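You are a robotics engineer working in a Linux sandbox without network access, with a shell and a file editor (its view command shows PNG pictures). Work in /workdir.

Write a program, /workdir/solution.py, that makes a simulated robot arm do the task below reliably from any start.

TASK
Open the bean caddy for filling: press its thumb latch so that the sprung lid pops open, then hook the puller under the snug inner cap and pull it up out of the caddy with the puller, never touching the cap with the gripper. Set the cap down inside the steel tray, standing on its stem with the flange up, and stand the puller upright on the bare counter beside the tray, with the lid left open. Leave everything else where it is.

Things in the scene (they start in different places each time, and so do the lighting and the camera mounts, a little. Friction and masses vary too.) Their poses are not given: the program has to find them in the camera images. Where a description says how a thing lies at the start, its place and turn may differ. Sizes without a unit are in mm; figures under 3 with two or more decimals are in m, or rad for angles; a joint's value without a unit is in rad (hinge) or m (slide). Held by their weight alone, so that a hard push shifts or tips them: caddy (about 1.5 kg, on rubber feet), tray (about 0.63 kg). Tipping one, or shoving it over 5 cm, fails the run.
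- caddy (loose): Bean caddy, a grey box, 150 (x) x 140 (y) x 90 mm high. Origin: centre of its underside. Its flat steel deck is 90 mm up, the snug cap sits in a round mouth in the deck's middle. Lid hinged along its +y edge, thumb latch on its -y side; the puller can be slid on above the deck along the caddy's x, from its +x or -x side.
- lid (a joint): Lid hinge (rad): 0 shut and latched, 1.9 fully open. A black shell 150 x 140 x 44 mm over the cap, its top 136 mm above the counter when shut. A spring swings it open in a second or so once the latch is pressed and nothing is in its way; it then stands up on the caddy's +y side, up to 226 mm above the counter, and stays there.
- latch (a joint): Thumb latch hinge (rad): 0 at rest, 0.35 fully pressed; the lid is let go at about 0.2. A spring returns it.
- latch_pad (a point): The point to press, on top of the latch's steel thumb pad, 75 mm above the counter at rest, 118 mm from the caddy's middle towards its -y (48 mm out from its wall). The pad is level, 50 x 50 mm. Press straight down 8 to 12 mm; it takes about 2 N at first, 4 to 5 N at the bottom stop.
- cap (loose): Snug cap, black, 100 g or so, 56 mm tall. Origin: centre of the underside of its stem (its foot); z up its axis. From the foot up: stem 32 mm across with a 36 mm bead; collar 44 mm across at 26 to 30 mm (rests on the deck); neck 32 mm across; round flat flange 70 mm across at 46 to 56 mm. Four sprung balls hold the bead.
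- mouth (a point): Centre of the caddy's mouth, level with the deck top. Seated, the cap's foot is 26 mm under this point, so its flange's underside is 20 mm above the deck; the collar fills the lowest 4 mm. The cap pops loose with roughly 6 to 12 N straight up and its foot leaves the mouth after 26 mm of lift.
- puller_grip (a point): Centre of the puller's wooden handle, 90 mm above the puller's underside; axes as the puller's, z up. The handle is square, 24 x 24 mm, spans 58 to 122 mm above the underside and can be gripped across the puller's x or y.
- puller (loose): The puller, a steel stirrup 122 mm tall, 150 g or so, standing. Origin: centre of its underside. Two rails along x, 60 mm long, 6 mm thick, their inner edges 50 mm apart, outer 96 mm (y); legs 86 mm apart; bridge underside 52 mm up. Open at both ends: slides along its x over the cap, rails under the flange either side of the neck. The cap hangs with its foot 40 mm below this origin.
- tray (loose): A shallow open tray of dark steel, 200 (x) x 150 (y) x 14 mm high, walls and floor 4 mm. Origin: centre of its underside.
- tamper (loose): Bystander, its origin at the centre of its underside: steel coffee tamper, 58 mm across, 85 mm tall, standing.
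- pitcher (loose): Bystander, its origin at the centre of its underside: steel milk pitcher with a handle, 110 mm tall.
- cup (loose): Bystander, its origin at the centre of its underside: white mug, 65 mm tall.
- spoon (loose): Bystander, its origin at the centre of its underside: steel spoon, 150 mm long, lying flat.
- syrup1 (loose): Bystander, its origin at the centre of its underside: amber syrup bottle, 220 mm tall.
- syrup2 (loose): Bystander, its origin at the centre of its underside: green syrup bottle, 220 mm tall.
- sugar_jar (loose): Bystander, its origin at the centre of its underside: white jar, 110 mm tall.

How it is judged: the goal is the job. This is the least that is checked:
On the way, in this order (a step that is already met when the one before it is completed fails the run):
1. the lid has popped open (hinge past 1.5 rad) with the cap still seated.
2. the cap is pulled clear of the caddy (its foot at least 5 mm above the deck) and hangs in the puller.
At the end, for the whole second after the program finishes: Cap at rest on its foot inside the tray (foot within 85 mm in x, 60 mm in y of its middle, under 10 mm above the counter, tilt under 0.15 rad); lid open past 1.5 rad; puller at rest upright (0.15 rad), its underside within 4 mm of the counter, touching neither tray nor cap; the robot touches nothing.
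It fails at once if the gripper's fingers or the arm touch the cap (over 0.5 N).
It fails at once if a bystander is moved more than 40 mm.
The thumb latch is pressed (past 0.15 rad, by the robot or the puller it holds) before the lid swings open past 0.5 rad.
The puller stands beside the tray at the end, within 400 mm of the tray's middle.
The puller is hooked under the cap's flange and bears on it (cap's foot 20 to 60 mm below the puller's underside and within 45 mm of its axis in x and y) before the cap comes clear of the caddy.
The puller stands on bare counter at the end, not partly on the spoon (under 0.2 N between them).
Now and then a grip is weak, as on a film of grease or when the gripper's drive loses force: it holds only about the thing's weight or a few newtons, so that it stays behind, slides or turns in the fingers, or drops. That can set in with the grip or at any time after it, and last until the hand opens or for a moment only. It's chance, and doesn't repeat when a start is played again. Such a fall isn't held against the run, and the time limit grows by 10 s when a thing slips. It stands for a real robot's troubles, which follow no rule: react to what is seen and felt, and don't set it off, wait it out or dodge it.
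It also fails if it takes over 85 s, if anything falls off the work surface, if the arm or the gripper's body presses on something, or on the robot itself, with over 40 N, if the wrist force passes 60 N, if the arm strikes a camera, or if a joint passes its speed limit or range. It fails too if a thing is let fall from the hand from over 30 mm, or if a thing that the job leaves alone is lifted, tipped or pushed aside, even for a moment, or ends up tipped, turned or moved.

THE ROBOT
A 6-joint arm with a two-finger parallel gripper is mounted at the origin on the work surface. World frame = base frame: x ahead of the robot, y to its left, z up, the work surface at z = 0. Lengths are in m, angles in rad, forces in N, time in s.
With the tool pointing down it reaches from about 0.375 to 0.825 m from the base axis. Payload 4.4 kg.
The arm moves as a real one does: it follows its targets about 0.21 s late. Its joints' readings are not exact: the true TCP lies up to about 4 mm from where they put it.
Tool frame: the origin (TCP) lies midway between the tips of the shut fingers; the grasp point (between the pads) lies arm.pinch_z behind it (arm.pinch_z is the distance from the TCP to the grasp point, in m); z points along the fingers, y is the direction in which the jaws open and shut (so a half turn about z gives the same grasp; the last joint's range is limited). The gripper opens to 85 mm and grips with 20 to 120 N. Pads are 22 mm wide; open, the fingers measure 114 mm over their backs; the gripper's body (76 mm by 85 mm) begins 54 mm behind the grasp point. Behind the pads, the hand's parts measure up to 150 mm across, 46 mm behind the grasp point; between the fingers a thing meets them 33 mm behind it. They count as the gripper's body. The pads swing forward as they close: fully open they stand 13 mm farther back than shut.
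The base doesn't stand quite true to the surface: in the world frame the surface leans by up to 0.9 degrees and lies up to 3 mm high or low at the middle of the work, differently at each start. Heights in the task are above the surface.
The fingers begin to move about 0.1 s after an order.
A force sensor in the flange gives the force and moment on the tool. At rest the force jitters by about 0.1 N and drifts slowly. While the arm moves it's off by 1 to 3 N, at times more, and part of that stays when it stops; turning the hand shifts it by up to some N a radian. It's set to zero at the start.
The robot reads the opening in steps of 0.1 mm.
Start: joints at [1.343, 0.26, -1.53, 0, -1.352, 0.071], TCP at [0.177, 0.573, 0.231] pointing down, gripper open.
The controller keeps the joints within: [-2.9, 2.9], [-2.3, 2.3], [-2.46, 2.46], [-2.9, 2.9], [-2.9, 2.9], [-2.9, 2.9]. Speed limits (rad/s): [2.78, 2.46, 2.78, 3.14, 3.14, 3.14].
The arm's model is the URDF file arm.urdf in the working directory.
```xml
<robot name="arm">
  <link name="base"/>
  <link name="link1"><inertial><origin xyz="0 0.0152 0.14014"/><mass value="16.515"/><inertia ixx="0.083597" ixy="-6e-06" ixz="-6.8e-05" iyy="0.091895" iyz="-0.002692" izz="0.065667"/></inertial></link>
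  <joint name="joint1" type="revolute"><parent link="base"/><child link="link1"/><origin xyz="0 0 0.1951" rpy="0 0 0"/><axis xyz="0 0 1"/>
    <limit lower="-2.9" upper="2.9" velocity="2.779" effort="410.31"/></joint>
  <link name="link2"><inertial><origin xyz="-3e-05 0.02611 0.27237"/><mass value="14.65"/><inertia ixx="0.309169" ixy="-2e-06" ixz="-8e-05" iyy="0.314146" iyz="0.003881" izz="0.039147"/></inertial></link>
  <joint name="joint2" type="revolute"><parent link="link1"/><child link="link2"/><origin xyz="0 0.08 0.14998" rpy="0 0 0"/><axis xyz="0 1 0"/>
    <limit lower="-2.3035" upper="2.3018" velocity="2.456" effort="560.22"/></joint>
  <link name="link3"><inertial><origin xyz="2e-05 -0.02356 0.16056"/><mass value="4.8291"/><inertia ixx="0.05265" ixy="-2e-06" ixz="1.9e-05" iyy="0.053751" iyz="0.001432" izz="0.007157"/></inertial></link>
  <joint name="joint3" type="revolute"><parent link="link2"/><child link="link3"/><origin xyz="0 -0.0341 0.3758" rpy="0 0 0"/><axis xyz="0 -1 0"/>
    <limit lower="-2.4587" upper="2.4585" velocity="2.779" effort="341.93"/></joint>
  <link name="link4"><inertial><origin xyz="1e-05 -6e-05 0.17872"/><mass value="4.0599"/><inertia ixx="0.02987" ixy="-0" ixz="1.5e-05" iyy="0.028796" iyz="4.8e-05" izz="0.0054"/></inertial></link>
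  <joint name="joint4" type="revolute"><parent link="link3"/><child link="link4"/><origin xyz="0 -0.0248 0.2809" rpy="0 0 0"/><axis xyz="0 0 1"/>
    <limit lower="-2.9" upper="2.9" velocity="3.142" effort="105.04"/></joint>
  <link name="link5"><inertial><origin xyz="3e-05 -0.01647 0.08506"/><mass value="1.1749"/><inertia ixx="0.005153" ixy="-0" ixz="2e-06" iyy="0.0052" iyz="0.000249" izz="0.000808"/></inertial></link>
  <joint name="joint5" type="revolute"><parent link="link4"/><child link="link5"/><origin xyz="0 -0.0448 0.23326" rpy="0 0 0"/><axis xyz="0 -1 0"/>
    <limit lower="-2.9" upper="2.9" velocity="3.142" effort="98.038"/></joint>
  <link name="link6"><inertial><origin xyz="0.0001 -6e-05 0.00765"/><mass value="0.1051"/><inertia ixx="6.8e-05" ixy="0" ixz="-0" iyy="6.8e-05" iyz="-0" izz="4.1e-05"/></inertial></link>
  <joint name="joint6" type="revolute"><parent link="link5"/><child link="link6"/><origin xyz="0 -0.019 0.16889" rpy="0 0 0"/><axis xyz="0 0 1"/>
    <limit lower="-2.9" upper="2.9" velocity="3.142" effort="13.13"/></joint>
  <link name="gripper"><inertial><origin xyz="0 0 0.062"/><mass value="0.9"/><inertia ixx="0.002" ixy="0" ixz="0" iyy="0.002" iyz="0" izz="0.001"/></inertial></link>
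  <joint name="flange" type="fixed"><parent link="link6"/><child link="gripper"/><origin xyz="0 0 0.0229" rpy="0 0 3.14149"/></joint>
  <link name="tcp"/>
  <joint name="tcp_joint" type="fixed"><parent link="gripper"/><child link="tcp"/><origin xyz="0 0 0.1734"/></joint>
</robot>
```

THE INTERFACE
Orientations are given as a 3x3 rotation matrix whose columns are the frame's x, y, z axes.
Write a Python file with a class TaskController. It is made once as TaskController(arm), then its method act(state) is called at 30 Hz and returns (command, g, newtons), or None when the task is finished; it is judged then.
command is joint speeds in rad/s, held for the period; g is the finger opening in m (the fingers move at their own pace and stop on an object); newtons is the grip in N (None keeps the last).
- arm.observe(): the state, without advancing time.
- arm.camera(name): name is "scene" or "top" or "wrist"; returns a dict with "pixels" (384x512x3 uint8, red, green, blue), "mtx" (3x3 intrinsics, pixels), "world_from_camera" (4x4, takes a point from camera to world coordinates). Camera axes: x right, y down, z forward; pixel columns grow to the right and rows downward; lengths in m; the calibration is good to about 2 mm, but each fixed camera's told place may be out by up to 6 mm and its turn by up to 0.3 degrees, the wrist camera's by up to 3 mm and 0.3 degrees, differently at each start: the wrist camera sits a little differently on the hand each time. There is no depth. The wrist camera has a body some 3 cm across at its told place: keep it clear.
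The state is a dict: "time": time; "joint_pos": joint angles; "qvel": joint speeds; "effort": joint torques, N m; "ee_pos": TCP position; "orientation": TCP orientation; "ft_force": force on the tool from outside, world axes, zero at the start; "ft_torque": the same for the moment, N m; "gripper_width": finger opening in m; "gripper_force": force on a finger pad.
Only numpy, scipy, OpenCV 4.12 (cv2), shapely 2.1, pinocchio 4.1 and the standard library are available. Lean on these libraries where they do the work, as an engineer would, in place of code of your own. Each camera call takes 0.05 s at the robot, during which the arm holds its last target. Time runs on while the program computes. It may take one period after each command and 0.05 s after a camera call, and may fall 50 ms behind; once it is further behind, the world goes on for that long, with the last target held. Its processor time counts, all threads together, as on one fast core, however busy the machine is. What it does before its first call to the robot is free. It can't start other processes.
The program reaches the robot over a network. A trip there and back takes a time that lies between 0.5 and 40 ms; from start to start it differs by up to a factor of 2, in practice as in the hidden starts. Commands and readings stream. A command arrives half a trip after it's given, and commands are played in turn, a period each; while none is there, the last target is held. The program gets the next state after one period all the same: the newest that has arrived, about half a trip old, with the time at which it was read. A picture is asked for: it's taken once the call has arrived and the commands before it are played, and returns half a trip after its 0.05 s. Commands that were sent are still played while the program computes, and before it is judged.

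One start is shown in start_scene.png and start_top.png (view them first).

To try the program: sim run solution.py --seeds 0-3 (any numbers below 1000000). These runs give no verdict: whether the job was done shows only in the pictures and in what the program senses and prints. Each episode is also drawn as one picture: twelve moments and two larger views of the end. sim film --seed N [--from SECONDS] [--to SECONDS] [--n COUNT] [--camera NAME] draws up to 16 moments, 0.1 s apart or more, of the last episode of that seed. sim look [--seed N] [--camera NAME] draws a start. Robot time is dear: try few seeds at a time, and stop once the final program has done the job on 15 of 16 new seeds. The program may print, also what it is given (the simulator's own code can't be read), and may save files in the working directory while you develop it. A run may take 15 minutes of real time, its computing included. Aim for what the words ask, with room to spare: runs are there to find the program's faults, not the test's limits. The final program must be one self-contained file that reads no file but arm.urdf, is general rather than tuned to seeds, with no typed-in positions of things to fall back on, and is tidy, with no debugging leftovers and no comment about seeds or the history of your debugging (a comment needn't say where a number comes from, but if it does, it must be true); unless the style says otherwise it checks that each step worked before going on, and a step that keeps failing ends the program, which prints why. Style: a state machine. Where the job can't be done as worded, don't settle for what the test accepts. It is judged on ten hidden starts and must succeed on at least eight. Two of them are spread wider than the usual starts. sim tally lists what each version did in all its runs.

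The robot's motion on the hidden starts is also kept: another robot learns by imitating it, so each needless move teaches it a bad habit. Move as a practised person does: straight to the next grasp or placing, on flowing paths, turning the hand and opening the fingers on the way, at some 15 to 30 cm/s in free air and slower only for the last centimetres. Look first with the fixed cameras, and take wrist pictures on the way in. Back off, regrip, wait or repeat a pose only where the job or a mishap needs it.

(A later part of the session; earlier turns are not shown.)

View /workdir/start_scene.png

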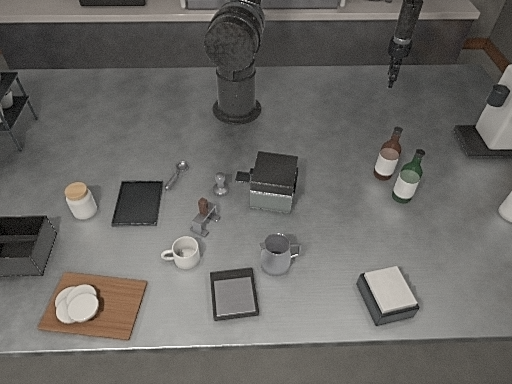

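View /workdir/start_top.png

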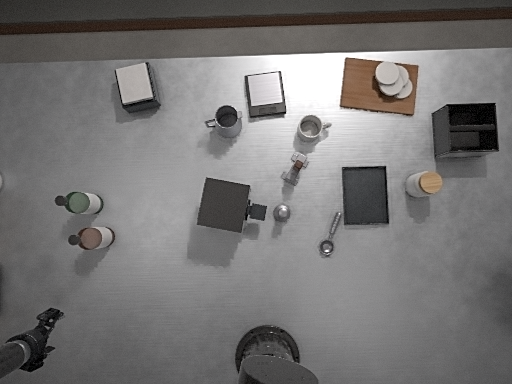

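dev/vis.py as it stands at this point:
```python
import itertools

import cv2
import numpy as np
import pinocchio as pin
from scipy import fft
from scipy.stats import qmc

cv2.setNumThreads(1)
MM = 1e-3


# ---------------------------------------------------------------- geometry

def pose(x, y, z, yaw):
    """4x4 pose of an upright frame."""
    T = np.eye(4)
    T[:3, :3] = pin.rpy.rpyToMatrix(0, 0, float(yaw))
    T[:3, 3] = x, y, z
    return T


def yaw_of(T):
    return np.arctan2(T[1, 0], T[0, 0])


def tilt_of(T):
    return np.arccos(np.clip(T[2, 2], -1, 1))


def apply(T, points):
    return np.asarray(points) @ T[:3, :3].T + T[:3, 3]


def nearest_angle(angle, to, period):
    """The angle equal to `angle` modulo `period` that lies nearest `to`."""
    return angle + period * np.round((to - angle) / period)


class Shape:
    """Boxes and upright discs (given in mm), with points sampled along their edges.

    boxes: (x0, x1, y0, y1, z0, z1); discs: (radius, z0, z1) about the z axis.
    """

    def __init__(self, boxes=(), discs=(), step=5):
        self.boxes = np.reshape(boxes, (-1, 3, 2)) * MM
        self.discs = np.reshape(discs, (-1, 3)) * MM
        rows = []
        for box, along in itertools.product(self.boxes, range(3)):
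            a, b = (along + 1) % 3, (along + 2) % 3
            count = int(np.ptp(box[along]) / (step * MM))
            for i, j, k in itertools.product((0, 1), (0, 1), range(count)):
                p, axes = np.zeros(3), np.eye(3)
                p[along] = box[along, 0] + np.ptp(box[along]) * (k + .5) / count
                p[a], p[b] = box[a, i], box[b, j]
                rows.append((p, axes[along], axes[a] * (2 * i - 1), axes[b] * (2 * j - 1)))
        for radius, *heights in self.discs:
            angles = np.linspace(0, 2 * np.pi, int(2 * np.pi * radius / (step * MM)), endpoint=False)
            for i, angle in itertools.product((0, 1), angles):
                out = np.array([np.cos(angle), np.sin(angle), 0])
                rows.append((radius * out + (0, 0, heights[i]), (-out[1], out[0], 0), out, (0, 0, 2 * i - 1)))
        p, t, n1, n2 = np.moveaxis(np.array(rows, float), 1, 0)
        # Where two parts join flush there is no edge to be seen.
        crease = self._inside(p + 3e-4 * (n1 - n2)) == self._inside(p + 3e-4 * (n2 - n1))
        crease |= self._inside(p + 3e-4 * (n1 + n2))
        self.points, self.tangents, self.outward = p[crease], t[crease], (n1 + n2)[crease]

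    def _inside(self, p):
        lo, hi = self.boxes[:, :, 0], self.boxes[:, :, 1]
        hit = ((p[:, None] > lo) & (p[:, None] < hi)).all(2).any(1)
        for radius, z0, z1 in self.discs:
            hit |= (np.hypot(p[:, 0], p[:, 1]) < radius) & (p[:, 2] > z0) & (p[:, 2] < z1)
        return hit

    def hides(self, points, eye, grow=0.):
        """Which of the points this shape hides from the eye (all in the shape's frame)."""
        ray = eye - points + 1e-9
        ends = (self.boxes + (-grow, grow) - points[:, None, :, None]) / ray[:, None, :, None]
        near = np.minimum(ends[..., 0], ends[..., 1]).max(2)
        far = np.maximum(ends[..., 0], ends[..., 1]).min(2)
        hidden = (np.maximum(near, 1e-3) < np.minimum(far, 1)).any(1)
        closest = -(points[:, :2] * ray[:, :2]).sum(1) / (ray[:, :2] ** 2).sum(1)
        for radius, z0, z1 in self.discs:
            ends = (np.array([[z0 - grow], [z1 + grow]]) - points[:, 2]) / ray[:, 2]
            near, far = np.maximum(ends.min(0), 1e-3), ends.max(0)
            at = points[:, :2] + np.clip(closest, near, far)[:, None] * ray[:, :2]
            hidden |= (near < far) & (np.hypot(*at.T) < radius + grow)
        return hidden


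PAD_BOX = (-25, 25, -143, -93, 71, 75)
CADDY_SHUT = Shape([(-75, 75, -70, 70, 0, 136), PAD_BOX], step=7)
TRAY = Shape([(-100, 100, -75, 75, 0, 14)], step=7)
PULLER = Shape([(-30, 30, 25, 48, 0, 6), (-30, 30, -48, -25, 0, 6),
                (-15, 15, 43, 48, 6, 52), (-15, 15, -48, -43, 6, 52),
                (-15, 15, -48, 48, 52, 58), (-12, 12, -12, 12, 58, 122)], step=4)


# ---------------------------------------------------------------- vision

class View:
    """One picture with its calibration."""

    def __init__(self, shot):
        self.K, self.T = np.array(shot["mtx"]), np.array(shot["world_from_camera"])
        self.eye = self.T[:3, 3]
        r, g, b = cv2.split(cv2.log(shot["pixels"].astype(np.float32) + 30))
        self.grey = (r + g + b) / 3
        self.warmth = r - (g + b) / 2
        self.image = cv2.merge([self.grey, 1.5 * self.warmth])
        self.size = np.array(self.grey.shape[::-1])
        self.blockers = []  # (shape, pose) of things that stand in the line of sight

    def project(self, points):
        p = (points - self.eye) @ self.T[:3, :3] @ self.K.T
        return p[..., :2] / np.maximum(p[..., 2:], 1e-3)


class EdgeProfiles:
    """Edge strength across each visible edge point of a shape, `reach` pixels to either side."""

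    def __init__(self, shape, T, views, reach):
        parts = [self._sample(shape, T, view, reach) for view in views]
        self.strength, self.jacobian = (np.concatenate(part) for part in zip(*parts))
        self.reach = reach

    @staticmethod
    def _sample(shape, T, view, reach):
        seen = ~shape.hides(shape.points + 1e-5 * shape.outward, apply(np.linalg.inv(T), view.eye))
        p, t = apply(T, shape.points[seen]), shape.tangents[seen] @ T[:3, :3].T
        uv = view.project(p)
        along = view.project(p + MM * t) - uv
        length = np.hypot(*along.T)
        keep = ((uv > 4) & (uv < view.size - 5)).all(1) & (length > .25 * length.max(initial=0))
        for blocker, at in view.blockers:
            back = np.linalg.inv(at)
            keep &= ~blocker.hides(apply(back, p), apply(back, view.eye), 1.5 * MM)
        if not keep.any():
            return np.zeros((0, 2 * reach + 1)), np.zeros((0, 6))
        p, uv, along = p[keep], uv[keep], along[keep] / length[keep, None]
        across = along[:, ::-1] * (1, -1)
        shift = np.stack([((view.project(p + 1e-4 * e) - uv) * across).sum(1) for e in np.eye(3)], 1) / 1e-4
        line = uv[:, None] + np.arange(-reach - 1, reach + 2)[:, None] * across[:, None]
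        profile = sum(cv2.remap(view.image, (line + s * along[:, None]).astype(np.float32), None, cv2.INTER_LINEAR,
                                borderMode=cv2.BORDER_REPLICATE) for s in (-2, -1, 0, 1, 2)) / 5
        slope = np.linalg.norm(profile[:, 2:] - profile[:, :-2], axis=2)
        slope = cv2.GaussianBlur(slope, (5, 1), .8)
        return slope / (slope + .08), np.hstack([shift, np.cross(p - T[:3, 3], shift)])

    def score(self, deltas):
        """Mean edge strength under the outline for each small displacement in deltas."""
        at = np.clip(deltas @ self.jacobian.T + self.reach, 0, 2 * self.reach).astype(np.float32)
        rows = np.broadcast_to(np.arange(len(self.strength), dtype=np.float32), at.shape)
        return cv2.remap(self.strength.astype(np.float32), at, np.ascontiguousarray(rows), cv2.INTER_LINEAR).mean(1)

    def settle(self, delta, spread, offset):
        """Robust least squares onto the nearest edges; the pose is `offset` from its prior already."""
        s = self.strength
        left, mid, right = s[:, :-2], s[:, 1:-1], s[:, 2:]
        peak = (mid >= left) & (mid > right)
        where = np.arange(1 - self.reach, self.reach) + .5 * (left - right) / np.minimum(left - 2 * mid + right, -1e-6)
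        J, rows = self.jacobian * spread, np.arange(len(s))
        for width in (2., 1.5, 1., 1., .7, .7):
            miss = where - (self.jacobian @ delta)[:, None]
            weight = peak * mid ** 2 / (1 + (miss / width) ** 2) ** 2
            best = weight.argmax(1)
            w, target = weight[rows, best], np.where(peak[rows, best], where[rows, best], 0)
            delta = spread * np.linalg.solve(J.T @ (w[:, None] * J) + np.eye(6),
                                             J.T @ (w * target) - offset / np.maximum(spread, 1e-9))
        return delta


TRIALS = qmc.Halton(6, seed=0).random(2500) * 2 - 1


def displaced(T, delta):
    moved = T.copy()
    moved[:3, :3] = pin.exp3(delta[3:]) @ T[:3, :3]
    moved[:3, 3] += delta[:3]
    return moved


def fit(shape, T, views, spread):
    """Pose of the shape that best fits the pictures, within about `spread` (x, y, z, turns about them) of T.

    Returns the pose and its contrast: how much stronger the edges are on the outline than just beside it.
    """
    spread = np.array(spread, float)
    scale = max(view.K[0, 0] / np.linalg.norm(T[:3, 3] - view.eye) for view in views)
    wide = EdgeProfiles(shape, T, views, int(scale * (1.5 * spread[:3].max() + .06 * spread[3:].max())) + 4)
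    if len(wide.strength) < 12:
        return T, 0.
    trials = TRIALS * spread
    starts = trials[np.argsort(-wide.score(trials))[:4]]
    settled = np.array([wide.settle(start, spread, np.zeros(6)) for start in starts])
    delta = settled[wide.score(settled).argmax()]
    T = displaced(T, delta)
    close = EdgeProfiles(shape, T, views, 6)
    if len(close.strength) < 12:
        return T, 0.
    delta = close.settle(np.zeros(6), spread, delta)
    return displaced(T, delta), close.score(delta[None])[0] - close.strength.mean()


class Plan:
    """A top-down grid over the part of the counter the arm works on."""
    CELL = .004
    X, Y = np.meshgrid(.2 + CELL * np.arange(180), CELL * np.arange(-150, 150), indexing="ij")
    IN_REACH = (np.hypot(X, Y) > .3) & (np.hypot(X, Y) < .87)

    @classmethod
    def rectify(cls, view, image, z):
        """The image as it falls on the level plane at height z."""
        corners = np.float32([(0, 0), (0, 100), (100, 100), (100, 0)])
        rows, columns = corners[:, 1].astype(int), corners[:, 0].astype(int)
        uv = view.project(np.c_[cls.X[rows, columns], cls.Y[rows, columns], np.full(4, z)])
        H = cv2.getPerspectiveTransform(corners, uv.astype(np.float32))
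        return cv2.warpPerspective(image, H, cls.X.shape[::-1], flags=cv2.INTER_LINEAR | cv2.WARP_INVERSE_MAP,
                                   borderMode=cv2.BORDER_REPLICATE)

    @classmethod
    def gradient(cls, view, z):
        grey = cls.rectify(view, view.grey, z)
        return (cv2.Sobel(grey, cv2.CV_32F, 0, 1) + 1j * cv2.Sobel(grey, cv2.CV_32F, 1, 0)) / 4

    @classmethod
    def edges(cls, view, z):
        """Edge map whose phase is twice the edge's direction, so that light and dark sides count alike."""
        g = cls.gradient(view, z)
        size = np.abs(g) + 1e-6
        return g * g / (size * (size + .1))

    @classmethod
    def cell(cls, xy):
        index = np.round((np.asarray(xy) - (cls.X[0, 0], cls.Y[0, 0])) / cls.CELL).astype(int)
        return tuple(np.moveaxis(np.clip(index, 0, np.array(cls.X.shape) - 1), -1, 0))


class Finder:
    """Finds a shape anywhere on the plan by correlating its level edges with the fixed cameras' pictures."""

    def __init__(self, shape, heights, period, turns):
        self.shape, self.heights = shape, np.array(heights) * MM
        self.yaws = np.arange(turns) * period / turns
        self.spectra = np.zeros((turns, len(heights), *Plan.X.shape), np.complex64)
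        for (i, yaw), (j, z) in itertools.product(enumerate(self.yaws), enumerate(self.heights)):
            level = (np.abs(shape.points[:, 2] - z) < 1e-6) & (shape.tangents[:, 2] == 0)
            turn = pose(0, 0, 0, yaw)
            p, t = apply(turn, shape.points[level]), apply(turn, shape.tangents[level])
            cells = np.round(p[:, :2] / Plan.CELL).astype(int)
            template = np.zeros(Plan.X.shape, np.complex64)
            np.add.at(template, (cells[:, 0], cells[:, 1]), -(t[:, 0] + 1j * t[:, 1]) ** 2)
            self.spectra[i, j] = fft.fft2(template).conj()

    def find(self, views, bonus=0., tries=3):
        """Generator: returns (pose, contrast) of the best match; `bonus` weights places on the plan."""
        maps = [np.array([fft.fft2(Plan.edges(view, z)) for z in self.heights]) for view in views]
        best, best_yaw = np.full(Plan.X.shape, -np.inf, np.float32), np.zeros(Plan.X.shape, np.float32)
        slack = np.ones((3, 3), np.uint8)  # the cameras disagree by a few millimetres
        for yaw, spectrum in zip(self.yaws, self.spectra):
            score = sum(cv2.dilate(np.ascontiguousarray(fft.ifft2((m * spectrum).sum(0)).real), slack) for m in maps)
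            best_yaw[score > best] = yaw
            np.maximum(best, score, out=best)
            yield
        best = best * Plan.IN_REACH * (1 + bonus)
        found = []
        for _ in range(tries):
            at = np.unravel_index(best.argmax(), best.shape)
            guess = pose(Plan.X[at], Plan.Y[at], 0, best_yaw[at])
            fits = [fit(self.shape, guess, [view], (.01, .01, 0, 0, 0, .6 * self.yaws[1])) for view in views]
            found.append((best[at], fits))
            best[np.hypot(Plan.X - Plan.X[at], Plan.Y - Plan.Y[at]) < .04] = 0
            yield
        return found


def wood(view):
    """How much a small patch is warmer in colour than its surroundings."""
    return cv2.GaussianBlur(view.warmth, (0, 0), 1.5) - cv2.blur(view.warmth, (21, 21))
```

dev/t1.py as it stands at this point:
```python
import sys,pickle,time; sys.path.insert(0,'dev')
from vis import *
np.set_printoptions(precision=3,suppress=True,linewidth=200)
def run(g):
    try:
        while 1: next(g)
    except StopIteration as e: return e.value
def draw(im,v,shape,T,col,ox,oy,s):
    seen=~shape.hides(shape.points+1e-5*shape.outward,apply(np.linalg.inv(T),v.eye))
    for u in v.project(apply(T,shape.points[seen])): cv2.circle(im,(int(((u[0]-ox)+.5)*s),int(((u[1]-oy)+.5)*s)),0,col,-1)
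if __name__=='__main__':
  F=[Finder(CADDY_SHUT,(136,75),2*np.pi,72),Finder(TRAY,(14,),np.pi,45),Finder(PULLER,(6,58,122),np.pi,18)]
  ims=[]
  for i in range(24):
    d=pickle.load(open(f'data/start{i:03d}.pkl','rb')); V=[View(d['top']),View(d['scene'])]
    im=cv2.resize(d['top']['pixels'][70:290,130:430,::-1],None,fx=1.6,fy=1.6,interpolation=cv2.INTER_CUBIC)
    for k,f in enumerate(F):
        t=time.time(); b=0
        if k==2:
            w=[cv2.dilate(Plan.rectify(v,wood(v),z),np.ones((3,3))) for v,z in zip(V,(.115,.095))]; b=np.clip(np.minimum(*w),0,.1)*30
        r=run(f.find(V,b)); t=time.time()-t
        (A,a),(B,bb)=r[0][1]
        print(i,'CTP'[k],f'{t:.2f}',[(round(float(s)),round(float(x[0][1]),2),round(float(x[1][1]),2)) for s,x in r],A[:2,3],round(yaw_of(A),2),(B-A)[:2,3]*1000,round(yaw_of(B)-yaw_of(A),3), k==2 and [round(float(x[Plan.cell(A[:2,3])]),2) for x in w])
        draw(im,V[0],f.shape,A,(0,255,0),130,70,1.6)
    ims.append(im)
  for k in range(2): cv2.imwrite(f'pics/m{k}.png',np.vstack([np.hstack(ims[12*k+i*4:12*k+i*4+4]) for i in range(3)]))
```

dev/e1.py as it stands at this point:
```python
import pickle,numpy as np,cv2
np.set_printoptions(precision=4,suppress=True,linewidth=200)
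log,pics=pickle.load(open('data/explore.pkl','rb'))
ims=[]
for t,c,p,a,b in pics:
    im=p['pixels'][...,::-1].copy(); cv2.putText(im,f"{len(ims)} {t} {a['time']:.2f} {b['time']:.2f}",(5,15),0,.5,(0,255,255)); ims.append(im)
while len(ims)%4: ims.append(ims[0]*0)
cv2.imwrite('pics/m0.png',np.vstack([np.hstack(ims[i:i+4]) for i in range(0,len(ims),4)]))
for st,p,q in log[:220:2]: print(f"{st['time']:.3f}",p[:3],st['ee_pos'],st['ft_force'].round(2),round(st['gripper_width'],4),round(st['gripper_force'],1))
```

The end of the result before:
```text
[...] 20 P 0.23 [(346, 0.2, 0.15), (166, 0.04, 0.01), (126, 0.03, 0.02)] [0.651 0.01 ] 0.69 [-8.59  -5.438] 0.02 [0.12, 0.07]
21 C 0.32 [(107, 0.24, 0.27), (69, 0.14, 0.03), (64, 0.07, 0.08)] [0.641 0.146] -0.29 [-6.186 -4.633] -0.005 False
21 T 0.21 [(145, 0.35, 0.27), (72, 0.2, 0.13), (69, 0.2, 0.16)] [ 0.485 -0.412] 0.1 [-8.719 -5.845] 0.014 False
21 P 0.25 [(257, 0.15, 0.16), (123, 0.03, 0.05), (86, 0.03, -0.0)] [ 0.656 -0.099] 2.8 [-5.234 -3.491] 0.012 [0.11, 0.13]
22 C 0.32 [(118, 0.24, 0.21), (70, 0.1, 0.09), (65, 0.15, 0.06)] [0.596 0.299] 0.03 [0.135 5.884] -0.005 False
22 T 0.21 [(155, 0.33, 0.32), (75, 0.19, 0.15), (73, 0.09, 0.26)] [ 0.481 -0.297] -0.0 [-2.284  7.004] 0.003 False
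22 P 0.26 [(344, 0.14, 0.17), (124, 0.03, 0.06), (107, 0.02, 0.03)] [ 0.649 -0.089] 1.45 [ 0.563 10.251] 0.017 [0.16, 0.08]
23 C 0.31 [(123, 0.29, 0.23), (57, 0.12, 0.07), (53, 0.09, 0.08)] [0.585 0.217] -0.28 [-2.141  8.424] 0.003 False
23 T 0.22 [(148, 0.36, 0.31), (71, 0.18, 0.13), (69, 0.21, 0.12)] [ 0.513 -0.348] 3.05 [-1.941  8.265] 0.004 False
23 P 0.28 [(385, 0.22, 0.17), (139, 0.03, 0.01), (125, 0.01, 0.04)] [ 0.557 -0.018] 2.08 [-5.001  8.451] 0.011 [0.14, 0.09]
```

```bash
cd /workdir; python3 - <<'E'
s=open('dev/vis.py').read()
a=s.index('    def find(self'); b=s.index('def wood(')
s=s[:a]+'''    def find(self, views, bonus=0.):
        """Rough pose of the best match; `bonus` favours places on the plan."""
        maps = [np.array([fft.fft2(Plan.edges(view, z)) for z in self.heights]) for view in views]
        best, best_yaw = np.full(Plan.X.shape, -np.inf, np.float32), np.zeros(Plan.X.shape, np.float32)
        slack = np.ones((3, 3), np.uint8)  # the cameras disagree by a few millimetres
        for yaw, spectrum in zip(self.yaws, self.spectra):
            score = sum(cv2.dilate(np.ascontiguousarray(fft.ifft2((m * spectrum).sum(0)).real), slack) for m in maps)
            best_yaw[score > best] = yaw
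            np.maximum(best, score, out=best)
        at = np.unravel_index((best * Plan.IN_REACH * (1 + bonus)).argmax(), best.shape)
        return pose(Plan.X[at], Plan.Y[at], 0, best_yaw[at])


def refine(shape, guess, top, scene, turn):
    """Fit to each fixed camera on its own and blend the two; returns the pose and its mean contrast."""
    (a, contrast_a), (b, contrast_b) = (fit(shape, guess, [v], (.012, .012, 0, 0, 0, turn)) for v in (top, scene))
    share = .5 * max(contrast_b, 1e-3) ** 2 / (max(contrast_a, 1e-3) ** 2 + .5 * max(contrast_b, 1e-3) ** 2)
    turned = nearest_angle(yaw_of(b) - yaw_of(a), 0, 2 * np.pi)
    return displaced(a, share * np.r_[b[:3, 3] - a[:3, 3], 0, 0, turned]), (contrast_a + contrast_b) / 2


def wood_map(top, scene):
    """Where on the plan both cameras see a small patch of warm colour at the height of the puller's handle."""
    maps = []
    for view, z in ((top, .115), (scene, .095)):
        patch = cv2.GaussianBlur(view.warmth, (0, 0), 1.5) - cv2.blur(view.warmth, (21, 21))
        maps.append(cv2.dilate(Plan.rectify(view, patch, z), np.ones((3, 3), np.uint8)))
    return np.clip(np.minimum(*maps), 0, .1) / .1


# ---------------------------------------------------------------- motion

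DT = 1 / 30


class Motion:
    """The hand's target (x, y, z, heading) as a sum of smooth strokes, which flow into each other where they overlap."""

    def __init__(self, start):
        self.point, self.goal, self.strokes = np.array(start), np.array(start), []

    def to(self, x=None, y=None, z=None, heading=None, speed=.27, ramp=.45, at_least=0.):
        """Start a stroke that brings the goal to the given coordinates."""
        goal = np.array([old if new is None else new for old, new in zip(self.goal, (x, y, z, heading))])
        delta, self.goal = goal - self.goal, goal
        cruise = max(np.linalg.norm(delta[:3]) / speed, abs(delta[3]) / 1.5, at_least - ramp)
        ramp = min(ramp, max(np.sqrt(cruise * ramp), .2))
        t = np.arange(DT / 2, max(cruise, ramp) + ramp, DT)
        pace = np.sin(np.pi / 2 * np.clip(np.minimum(t, t[-1] + DT / 2 - t) / ramp, 0, 1)) ** 2
        self.strokes.append(list(np.outer(pace / pace.sum(), delta)))

    def halt(self):
        self.strokes, self.goal = [], self.point.copy()

    def step(self):
        self.point = self.point + sum(stroke.pop() for stroke in self.strokes)
        self.strokes = [stroke for stroke in self.strokes if stroke]
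        return self.point

    @property
    def time_left(self):
        return DT * max(map(len, self.strokes), default=0)

    @property
    def across_left(self):
        return np.hypot(*(self.goal - self.point)[:2])


def hand_pose(x, y, z, heading):
    """Pose of the TCP pointing straight down, with its x axis (the camera's side) along `heading`."""
    return pose(x, y, z, heading) @ np.diag([1., -1, -1, 1])


class Kinematics:
    def __init__(self):
        self.model = pin.buildModelFromUrdf("arm.urdf")
        self.data, self.tcp = self.model.createData(), self.model.getFrameId("tcp")

    def solve(self, T, q):
        """Joint angles near q that put the TCP at T."""
        for _ in range(3):
            J = pin.computeFrameJacobian(self.model, self.data, q, self.tcp, pin.LOCAL_WORLD_ALIGNED)
            now = pin.updateFramePlacement(self.model, self.data, self.tcp)
            error = np.r_[T[:3, 3] - now.translation, pin.log3(T[:3, :3] @ now.rotation.T)]
            q = q + J.T @ np.linalg.solve(J @ J.T + 1e-5 * np.eye(6), error)
        return q
'''
s=s.replace("TRAY = Shape","PAD = Shape([PAD_BOX])\nTRAY = Shape")
open('dev/vis.py','w').write(s)
E
cat > dev/t1.py <<'E'
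import sys,pickle,time; sys.path.insert(0,'dev')
from vis import *
np.set_printoptions(precision=3,suppress=True,linewidth=200)
F=[Finder(CADDY_SHUT,(136,75),2*np.pi,72),Finder(TRAY,(14,),np.pi,36),Finder(PULLER,(6,58,122),np.pi,18)]
for i in range(24):
    d=pickle.load(open(f'data/start{i:03d}.pkl','rb')); t=time.time(); V=[View(d['top']),View(d['scene'])]
    g=F[0].find(V); C,c=refine(CADDY_SHUT,g,*V,.06)
    fl=[refine(PAD,C@pose(0,0,0,a),*V,0)[1] for a in (0,np.pi)]
    T,tc=refine(TRAY,F[1].find(V),*V,.06); P,pc=refine(PULLER,F[2].find(V,3*wood_map(*V)),*V,.15)
    print(i,f'{time.time()-t:.2f} {c:.2f} {yaw_of(C):.2f}',np.array(fl),f'{tc:.2f} {pc:.2f}','puller in caddy',apply(np.linalg.inv(C),P[:3,3]), 'r',np.hypot(*C[:2,3]).round(2), 'p-t',np.linalg.norm(P[:2,3]-T[:2,3]).round(2))
log,pics=pickle.load(open('data/explore.pkl','rb'))
V=[View(pics[9][2]),View(pics[10][2])]
T,tc=refine(TRAY,F[1].find(V),*V,.06); P,pc=refine(PULLER,F[2].find(V,3*wood_map(*V)),*V,.15); C,c=refine(CADDY_SHUT,F[0].find(V[1:]),V[1],V[1],.06)
for S,G,ids in ((PULLER,P,(11,12,13,14,15,18,19)),(TRAY,T,(18,19)),(CADDY_SHUT,C,(0,1,2,3,11,16,17))):
  print(G[:3,3],yaw_of(G))
  for i in ids:
    t=time.time(); X,c=fit(S,G,[View(pics[i][2])],(.012,.012,.008,0,0,.08)); print(' ',i,X[:3,3]*1000,round(yaw_of(X),3),round(c,2),round(time.time()-t,3))
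E
export OMP_NUM_THREADS=1 OPENBLAS_NUM_THREADS=1; python3 dev/t1.py
```

```text
0 0.66 0.26 -0.36 [0.313 0.147] 0.28 0.15 puller in caddy [ 0.161 -0.171  0.   ] r 0.6 p-t 0.23
1 0.60 0.27 0.31 [0.272 0.157] 0.32 0.18 puller in caddy [-0.198 -0.262  0.   ] r 0.68 p-t 0.2
2 0.54 0.26 -0.04 [0.329 0.154] 0.29 0.15 puller in caddy [-0.025 -0.281  0.   ] r 0.62 p-t 0.31
3 0.57 0.29 -0.30 [0.352 0.108] 0.39 0.24 puller in caddy [-0.11  -0.225  0.   ] r 0.64 p-t 0.25
4 0.58 0.20 0.06 [0.316 0.148] 0.31 0.15 puller in caddy [-0.131 -0.339  0.   ] r 0.67 p-t 0.26
5 0.50 0.22 -3.01 [0.153 0.255] 0.30 0.15 puller in caddy [0.175 0.159 0.   ] r 0.69 p-t 0.39
6 0.47 0.30 -0.08 [0.319 0.173] 0.35 0.19 puller in caddy [ 0.11  -0.227  0.   ] r 0.5 p-t 0.18
7 0.44 0.25 -0.19 [0.3   0.142] 0.31 0.19 puller in caddy [-0.156 -0.19   0.   ] r 0.67 p-t 0.44
8 0.48 0.23 -0.00 [0.31  0.177] 0.29 0.14 puller in caddy [ 0.053 -0.325  0.   ] r 0.61 p-t 0.2
9 0.51 0.23 -0.25 [0.336 0.171] 0.34 0.15 puller in caddy [ 0.082 -0.33   0.   ] r 0.6 p-t 0.3
10 0.53 0.26 0.12 [0.284 0.154] 0.33 0.19 puller in caddy [-0.002 -0.18   0.   ] r 0.56 p-t 0.41
11 0.61 0.25 -0.33 [0.334 0.157] 0.33 0.22 puller in caddy [ 0.125 -0.32   0.   ] r 0.56 p-t 0.3
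12 0.61 0.24 -0.18 [0.296 0.15 ] 0.35 0.15 puller in caddy [ 0.237 -0.325  0.   ] r 0.61 p-t 0.27
13 0.66 0.26 -0.23 [0.363 0.152] 0.31 0.16 puller in caddy [ 0.231 -0.392  0.   ] r 0.64 p-t 0.18
14 0.55 0.23 0.26 [0.347 0.135] 0.33 0.16 puller in caddy [-0.058 -0.209  0.   ] r 0.61 p-t 0.36
15 0.52 0.27 -0.11 [0.338 0.154] 0.34 0.16 puller in caddy [ 0.069 -0.172  0.   ] r 0.53 p-t 0.28
16 0.50 0.25 -0.09 [0.257 0.157] 0.34 0.17 puller in caddy [-0.047 -0.172  0.   ] r 0.52 p-t 0.34
17 0.61 0.24 0.08 [0.29  0.178] 0.35 0.16 puller in caddy [-0.064 -0.164  0.   ] r 0.58 p-t 0.26
18 0.60 0.28 -0.29 [0.347 0.154] 0.31 0.19 puller in caddy [-0.002 -0.416  0.   ] r 0.64 p-t 0.35
19 0.67 0.21 0.02 [0.337 0.164] 0.34 0.17 puller in caddy [ 0.053 -0.268  0.   ] r 0.59 p-t 0.34
20 0.69 0.25 3.10 [0.15 0.37] 0.34 0.17 puller in caddy [-0.131  0.273  0.   ] r 0.6 p-t 0.33
21 0.68 0.26 -0.29 [0.302 0.124] 0.31 0.15 puller in caddy [ 0.086 -0.229  0.   ] r 0.65 p-t 0.36
22 0.69 0.22 0.03 [0.302 0.166] 0.33 0.16 puller in caddy [ 0.042 -0.386  0.   ] r 0.67 p-t 0.27
23 0.66 0.26 -0.28 [0.324 0.134] 0.33 0.20 puller in caddy [ 0.037 -0.234  0.   ] r 0.62 p-t 0.33
[ 0.515 -0.098  0.   ] 2.78679768913112
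  11 [511.553 -95.256  -4.486] 2.788 0.15 0.021
  12 [511.52  -94.794  -8.849] 2.793 0.14 0.031
  13 [509.842 -95.766  -1.764] 2.783 0.16 0.022
  14 [511.248 -94.774  -6.907] 2.777 0.16 0.025
  15 [511.569 -94.562  -6.557] 2.788 0.13 0.034
  18 [512.775 -92.831  -2.22 ] 2.797 0.16 0.029
  19 [512.395 -91.626  -4.611] 2.798 0.12 0.035
[ 0.557 -0.356  0.   ] 0.008794292457539911
  18 [ 551.574 -356.444   -8.932] 0.005 0.15 0.018
  19 [ 551.602 -357.852   -7.901] 0.004 0.11 0.018
[0.629 0.252 0.   ] 0.05915244704346032
  0 [625.887 252.172  -4.604] 0.058 0.25 0.013
  1 [624.516 252.617  -3.364] 0.057 0.19 0.021
  2 [622.936 251.813  -1.283] 0.065 0.14 0.023
  3 [632.647 262.25   -2.844] -0.014 0.07 0.025
  11 [626.229 261.662  -4.852] 0.042 0.14 0.022
  16 [624.48  252.211  -3.203] 0.058 0.31 0.017
  17 [624.602 252.071  -2.959] 0.058 0.31 0.017
```

```bash
cd /workdir; cat > dev/ex2.py <<'E'
import sys,pickle,time; sys.path.insert(0,'/workdir/dev')
from vis import *
class TaskController:
    def __init__(s, arm):
        s.arm=arm; s.k=Kinematics(); s.gen=None; s.log=[]; s.pics=[]; s.g=.085; s.tag=''
        s.F=[Finder(CADDY_SHUT,(136,75),2*np.pi,72),Finder(TRAY,(14,),np.pi,36),Finder(PULLER,(6,58,122),np.pi,18)]
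    def snap(s,tag,c='wrist'):
        p=s.arm.camera(c); s.pics.append((tag,c,p,s.st,dict(C=getattr(s,'C',None),P=getattr(s,'P',None),T=getattr(s,'T',None)))); return View(p)
    def wait(s,T):
        for _ in range(int(T*30)): yield
    def done(s,left=0):
        while s.m.time_left>left: yield
    def near(s,d):
        while s.m.across_left>d: yield
    def run(s):
        m=s.m; V=[s.snap('s','top'),s.snap('s','scene')]; F=s.F
        C,c=refine(CADDY_SHUT,F[0].find(V),*V,.06)
        s.C=max((C@pose(0,0,0,a) for a in (0,np.pi)),key=lambda X:refine(PAD,X,*V,0)[1])
        s.T,_=refine(TRAY,F[1].find(V),*V,.06); s.P,_=refine(PULLER,F[2].find(V,3*wood_map(*V)),*V,.15)
        s.g=0; pad=lambda:apply(s.C,(0,-.122,.075)); cy=yaw_of(s.C)
        m.to(*pad()[:2],heading=cy-np.pi/2)
        yield from s.near(.11); s.snap('c0')
        yield from s.near(.05); s.C,c=fit(CADDY_SHUT,s.C,[s.snap('c1')],(.012,.012,.008,0,0,.04)); print(c,s.C[:3,3])
        m.to(*pad()[:2]); m.to(z=pad()[2]+.01)
        yield from s.done(.1); s.tag='press'
        m.to(z=pad()[2]-.010,speed=.025,ramp=.15); yield from s.done(); yield from s.wait(.4); s.tag='up'
        h=nearest_angle(yaw_of(s.P),-np.pi/4+cy,np.pi)
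        m.to(z=.18); yield from s.done(.3); s.snap('lid','scene')
        s.g=.06; m.to(*s.P[:2,3],heading=h); yield from s.done(.5); s.snap('p0');s.snap('lid','scene'); yield from s.done()
        s.P,c=fit(PULLER,s.P,[s.snap('p1')],(.012,.012,.008,0,0,.1)); print(c,s.P[:3,3])
        m.to(*s.P[:2,3],heading=nearest_angle(yaw_of(s.P),h,np.pi)); m.to(z=.13); yield from s.done(); s.snap('p2')
        m.to(z=s.P[2,3]+.079); yield from s.done(); yield from s.wait(.3); s.snap('p3'); s.tag='close'
        s.g=0; yield from s.wait(1); s.snap('g'); s.tag='lift'
        m.to(z=.215); yield from s.done(.2); s.snap('g2')
        m.to(*apply(s.C,(-.085,0,0))[:2],heading=cy); yield from s.done(.5); s.snap('h0');yield from s.done(); s.snap('h1')
        m.to(z=s.C[2,3]+.079+.105); yield from s.done(); yield from s.wait(.5); s.snap('h2'); s.snap('h2','scene')
    def act(s, st):
        s.st=st
        if s.gen is None:
            s.q=st['joint_pos'].copy(); s.m=Motion(np.r_[st['ee_pos'],yaw_of(st['orientation'])]); s.gen=s.run()
        try: next(s.gen)
        except StopIteration:
            pickle.dump((s.log,s.pics),open('/workdir/data/ex2_%d.pkl'%(s.T[0,3]*1000),'wb')); print(int(s.T[0,3]*1000)); return None
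        p=s.m.step(); q=s.k.solve(hand_pose(*p),s.q); v=(q-s.q)*30; s.q=q; s.log.append((st,p.copy(),s.tag))
        return v,s.g,80
E
sim run dev/ex2.py --seeds 3-4
cat > dev/e1.py <<'E'
import pickle,numpy as np,cv2,sys
np.set_printoptions(precision=4,suppress=True,linewidth=200)
log,pics=pickle.load(open(sys.argv[1],'rb'))
ims=[]
for t,c,p,a,b in pics[2:]:
    im=p['pixels'][...,::-1].copy(); cv2.putText(im,f"{len(ims)+2} {t} {a['time']:.2f}",(5,15),0,.5,(0,255,255)); ims.append(im)
while len(ims)%4: ims.append(ims[0]*0)
cv2.imwrite('pics/m0.png',np.vstack([np.hstack(ims[i:i+4]) for i in range(0,len(ims),4)]))
for st,p,q in log:
  if q in sys.argv[2:]: print(q,f"{st['time']:.3f}",p[:3],st['ee_pos'],st['ft_force'].round(2),round(st['gripper_width'],4),round(st['gripper_force'],1))
E
ls data/ex2*; python3 dev/e1.py $(ls data/ex2*|head -1) press close
```

View /workdir/pics/m0.png

```text
seed 3: ran (14.8 s, 0.1 s of it while the program computed)
  peaks (forces smoothed over 0.04 s; joint_speed as a share of its limit): {'wrist_N': 18.37, 'joint_speed': 0.51}
  printed:
    0.248844 [ 0.62454881  0.25253411 -0.00327892]
    0.15849996 [ 0.51242616 -0.09325857 -0.00332837]
    556
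seed 4: ran (14.78 s, 0.07 s of it while the program computed)
  peaks (forces smoothed over 0.04 s; joint_speed as a share of its limit): {'wrist_N': 39.51, 'joint_speed': 0.49}
  printed:
    0.223948 [ 0.60748547  0.21249845 -0.00593947]
    0.17397028 [ 0.43541049  0.03023793 -0.00618132]
    517
seed 3 drawn, picture: /workdir/pics/film_27_3.png
seed 4 drawn, picture: /workdir/pics/film_27_4.png
2 run
data/ex2_517.pkl
data/ex2_556.pkl
press 3.508 [0.5713 0.096  0.0793] [0.573  0.0976 0.1131] [8.11 6.13 1.07] 0.0 0.0
press 3.542 [0.5713 0.096  0.0789] [0.5726 0.0975 0.1066] [ 8.92  6.24 -0.59] 0.0 0.0
press 3.575 [0.5713 0.096  0.0783] [0.5722 0.0974 0.1008] [9.46 6.03 0.41] 0.0 0.0
press 3.608 [0.5713 0.096  0.0776] [0.572  0.0973 0.0959] [ 9.11  7.79 -0.26] 0.0 0.0
press 3.642 [0.5713 0.096  0.0767] [0.5718 0.0971 0.0918] [ 8.89  7.55 -1.72] 0.0 0.0
press 3.675 [0.5713 0.096  0.0759] [0.5717 0.097  0.0885] [ 8.    6.02 -1.08] 0.0 0.0
press 3.708 [0.5713 0.096  0.075 ] [0.5717 0.0969 0.0859] [8.58 6.25 0.26] 0.0 0.0
press 3.742 [0.5713 0.096  0.0742] [0.5718 0.0968 0.084 ] [ 8.79  6.01 -0.13] 0.0 0.0
press 3.775 [0.5713 0.096  0.0733] [0.572  0.0967 0.0827] [8.46 6.29 0.43] 0.0 0.0
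press 3.808 [0.5713 0.096  0.0725] [0.5723 0.0967 0.0817] [8.48 5.57 0.15] 0.0 0.0
press 3.842 [0.5713 0.096  0.0716] [0.5727 0.0967 0.081 ] [8.27 6.13 0.73] 0.0 0.0
press 3.875 [0.5713 0.096  0.0708] [0.573  0.0967 0.0803] [ 8.36  6.6  -0.15] 0.0 0.0
press 3.908 [0.5713 0.096  0.0699] [0.5732 0.0967 0.0797] [ 8.48  6.   -0.31] 0.0 0.0
press 3.942 [0.5713 0.096  0.0691] [0.5734 0.0967 0.0791] [8.56 5.78 0.01] 0.0 0.0
press 3.975 [0.5713 0.096  0.0682] [0.5735 0.0967 0.0783] [8.51 5.5  0.51] 0.0 0.0
press 4.008 [0.5713 0.096  0.0674] [0.5735 0.0966 0.0773] [8.5  5.64 0.01] 0.0 0.0
press 4.042 [0.5713 0.096  0.0665] [0.5734 0.0966 0.0763] [ 8.35  5.51 -0.37] 0.0 0.0
press 4.075 [0.5713 0.096  0.0657] [0.5732 0.0965 0.0751] [8.94 6.52 1.3 ] -0.0 0.8
press 4.108 [0.5713 0.096  0.0648] [0.5731 0.0965 0.0739] [9.97 6.89 2.37] -0.0 1.2
press 4.142 [0.5713 0.096  0.064 ] [0.573  0.0965 0.0726] [10.82  7.53  3.14] -0.0 1.4
press 4.175 [0.5713 0.096  0.0631] [0.5729 0.0965 0.0714] [10.51  6.97  3.76] -0.0 1.5
press 4.208 [0.5713 0.096  0.0623] [0.5728 0.0964 0.0702] [11.43  7.92  3.77] -0.0 1.7
press 4.242 [0.5713 0.096  0.0614] [0.5727 0.0964 0.069 ] [11.3   7.49  3.86] -0.0 1.8
press 4.275 [0.5713 0.096  0.0605] [0.5725 0.0964 0.0678] [11.28  8.47  4.2 ] -0.0 1.9
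press 4.308 [0.5713 0.096  0.0598] [0.5724 0.0963 0.0668] [10.65  7.93  4.91] -0.0 2.1
press 4.342 [0.5713 0.096  0.0593] [0.5723 0.0963 0.0657] [11.1   8.44  5.07] -0.0 2.1
press 4.375 [0.5713 0.096  0.0591] [0.5722 0.0963 0.0648] [10.72  8.66  5.94] -0.0 2.2
press 4.408 [0.5713 0.096  0.0591] [0.5721 0.0963 0.0639] [10.33  8.39  7.03] -0.0 2.6
press 4.442 [0.5713 0.096  0.0591] [0.5722 0.0963 0.0632] [ 9.87  9.12 20.4 ] -0.0 8.9
press 4.475 [0.5713 0.096  0.0591] [0.5721 0.0962 0.0626] [ 7.2   0.95 25.24] -0.0 12.7
press 4.508 [0.5713 0.096  0.0591] [0.5721 0.0962 0.0622] [ 7.77 -1.13 31.07] -0.0 15.9
press 4.542 [0.5713 0.096  0.0591] [0.5721 0.0961 0.0619] [ 5.62 -3.81 34.61] -0.0 18.1
press 4.575 [0.5713 0.096  0.0591] [0.5721 0.096  0.0617] [ 4.33 -4.31 36.58] -0.0 18.9
press 4.608 [0.5713 0.096  0.0591] [0.5722 0.0958 0.0616] [ 3.5  -4.53 36.26] -0.0 18.9
press 4.642 [0.5713 0.096  0.0591] [0.5722 0.0957 0.0616] [ 2.13 -3.84 35.94] -0.0 18.7
press 4.675 [0.5713 0.096  0.0591] [0.5722 0.0957 0.0616] [ 1.43 -2.99 35.79] -0.0 18.5
press 4.708 [0.5713 0.096  0.0591] [0.5723 0.0956 0.0616] [ 1.19 -2.61 35.76] -0.0 18.4
press 4.742 [0.5713 0.096  0.0591] [0.5723 0.0957 0.0616] [ 0.82 -2.4  35.99] -0.0 18.5
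press 4.775 [0.5713 0.096  0.0591] [0.5723 0.0957 0.0616] [ 0.54 -2.57 35.94] -0.0 18.6
press 4.808 [0.5713 0.096  0.0591] [0.5723 0.0957 0.0616] [ 0.17 -2.57 36.24] -0.0 18.7
close 9.042 [0.4354 0.0302 0.0728] [0.4348 0.0301 0.0724] [-0.66  5.14  0.29] 0.06 0.0
close 9.133 [0.4354 0.0302 0.0728] [0.4353 0.0302 0.0724] [0.1  5.27 0.37] 0.06 0.0
close 9.167 [0.4354 0.0302 0.0728] [0.4354 0.0302 0.0724] [-0.43  5.21  0.83] 0.06 0.0
close 9.200 [0.4354 0.0302 0.0728] [0.4356 0.0303 0.0726] [-0.41  5.58  0.65] 0.06 0.0
close 9.233 [0.4354 0.0302 0.0728] [0.4358 0.0303 0.0727] [0.21 5.17 0.32] 0.0565 0.0
close 9.267 [0.4354 0.0302 0.0728] [0.4359 0.0303 0.0729] [ 0.    5.09 -0.  ] 0.0518 0.0
close 9.300 [0.4354 0.0302 0.0728] [0.4361 0.0303 0.0731] [-0.2   5.13 -0.01] 0.0468 0.0
close 9.333 [0.4354 0.0302 0.0728] [0.4362 0.0304 0.0733] [0.08 5.21 0.17] 0.0418 0.0
close 9.367 [0.4354 0.0302 0.0728] [0.4364 0.0304 0.0735] [-0.31  5.19  0.2 ] 0.0368 0.0
close 9.400 [0.4354 0.0302 0.0728] [0.4365 0.0304 0.0737] [-0.37  5.14 -0.15] 0.0317 0.0
close 9.433 [0.4354 0.0302 0.0728] [0.4365 0.0304 0.0738] [-0.57  5.68 -0.31] 0.0267 0.0
close 9.467 [0.4354 0.0302 0.0728] [0.4367 0.0305 0.074 ] [0.29 5.72 6.03] 0.0232 78.1
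close 9.500 [0.4354 0.0302 0.0728] [0.4368 0.0305 0.074 ] [0.02 4.83 6.65] 0.0232 78.4
close 9.533 [0.4354 0.0302 0.0728] [0.4368 0.0305 0.074 ] [-0.26  5.61  1.44] 0.0232 78.1
close 9.567 [0.4354 0.0302 0.0728] [0.4367 0.0304 0.074 ] [0.49 4.79 4.55] 0.0232 78.2
close 9.600 [0.4354 0.0302 0.0728] [0.4367 0.0304 0.074 ] [ 3.07  6.07 14.92] 0.0232 79.4
close 9.633 [0.4354 0.0302 0.0728] [0.4367 0.0304 0.074 ] [ 3.64  6.67 17.21] 0.0232 79.6
close 9.667 [0.4354 0.0302 0.0728] [0.4367 0.0304 0.074 ] [ 3.7   6.35 17.4 ] 0.0232 79.6
close 9.700 [0.4354 0.0302 0.0728] [0.4367 0.0304 0.074 ] [ 3.54  6.41 17.36] 0.0232 79.6
close 9.733 [0.4354 0.0302 0.0728] [0.4367 0.0304 0.074 ] [ 3.5   6.17 17.38] 0.0232 79.6
close 9.767 [0.4354 0.0302 0.0728] [0.4367 0.0304 0.074 ] [ 3.34  6.4  17.16] 0.0232 79.6
close 9.800 [0.4354 0.0302 0.0728] [0.4367 0.0304 0.074 ] [ 3.48  6.38 17.22] 0.0232 79.6
close 9.833 [0.4354 0.0302 0.0728] [0.4367 0.0304 0.074 ] [ 3.6   6.31 17.1 ] 0.0232 79.6
close 9.867 [0.4354 0.0302 0.0728] [0.4367 0.0304 0.074 ] [ 3.91  6.02 17.53] 0.0232 79.6
close 9.900 [0.4354 0.0302 0.0728] [0.4367 0.0304 0.074 ] [ 3.35  6.   16.91] 0.0232 79.6
close 9.933 [0.4354 0.0302 0.0728] [0.4367 0.0304 0.074 ] [ 3.7   6.46 17.34] 0.0232 79.6
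close 9.967 [0.4354 0.0302 0.0728] [0.4367 0.0304 0.074 ] [ 3.95  5.95 17.39] 0.0232 79.6
close 10.000 [0.4354 0.0302 0.0728] [0.4367 0.0304 0.074 ] [ 3.28  6.03 17.18] 0.0232 79.6
close 10.033 [0.4354 0.0302 0.0728] [0.4367 0.0304 0.074 ] [ 3.67  6.41 17.04] 0.0232 79.6
close 10.067 [0.4354 0.0302 0.0728] [0.4367 0.0304 0.074 ] [ 3.47  5.98 17.02] 0.0232 79.6
```

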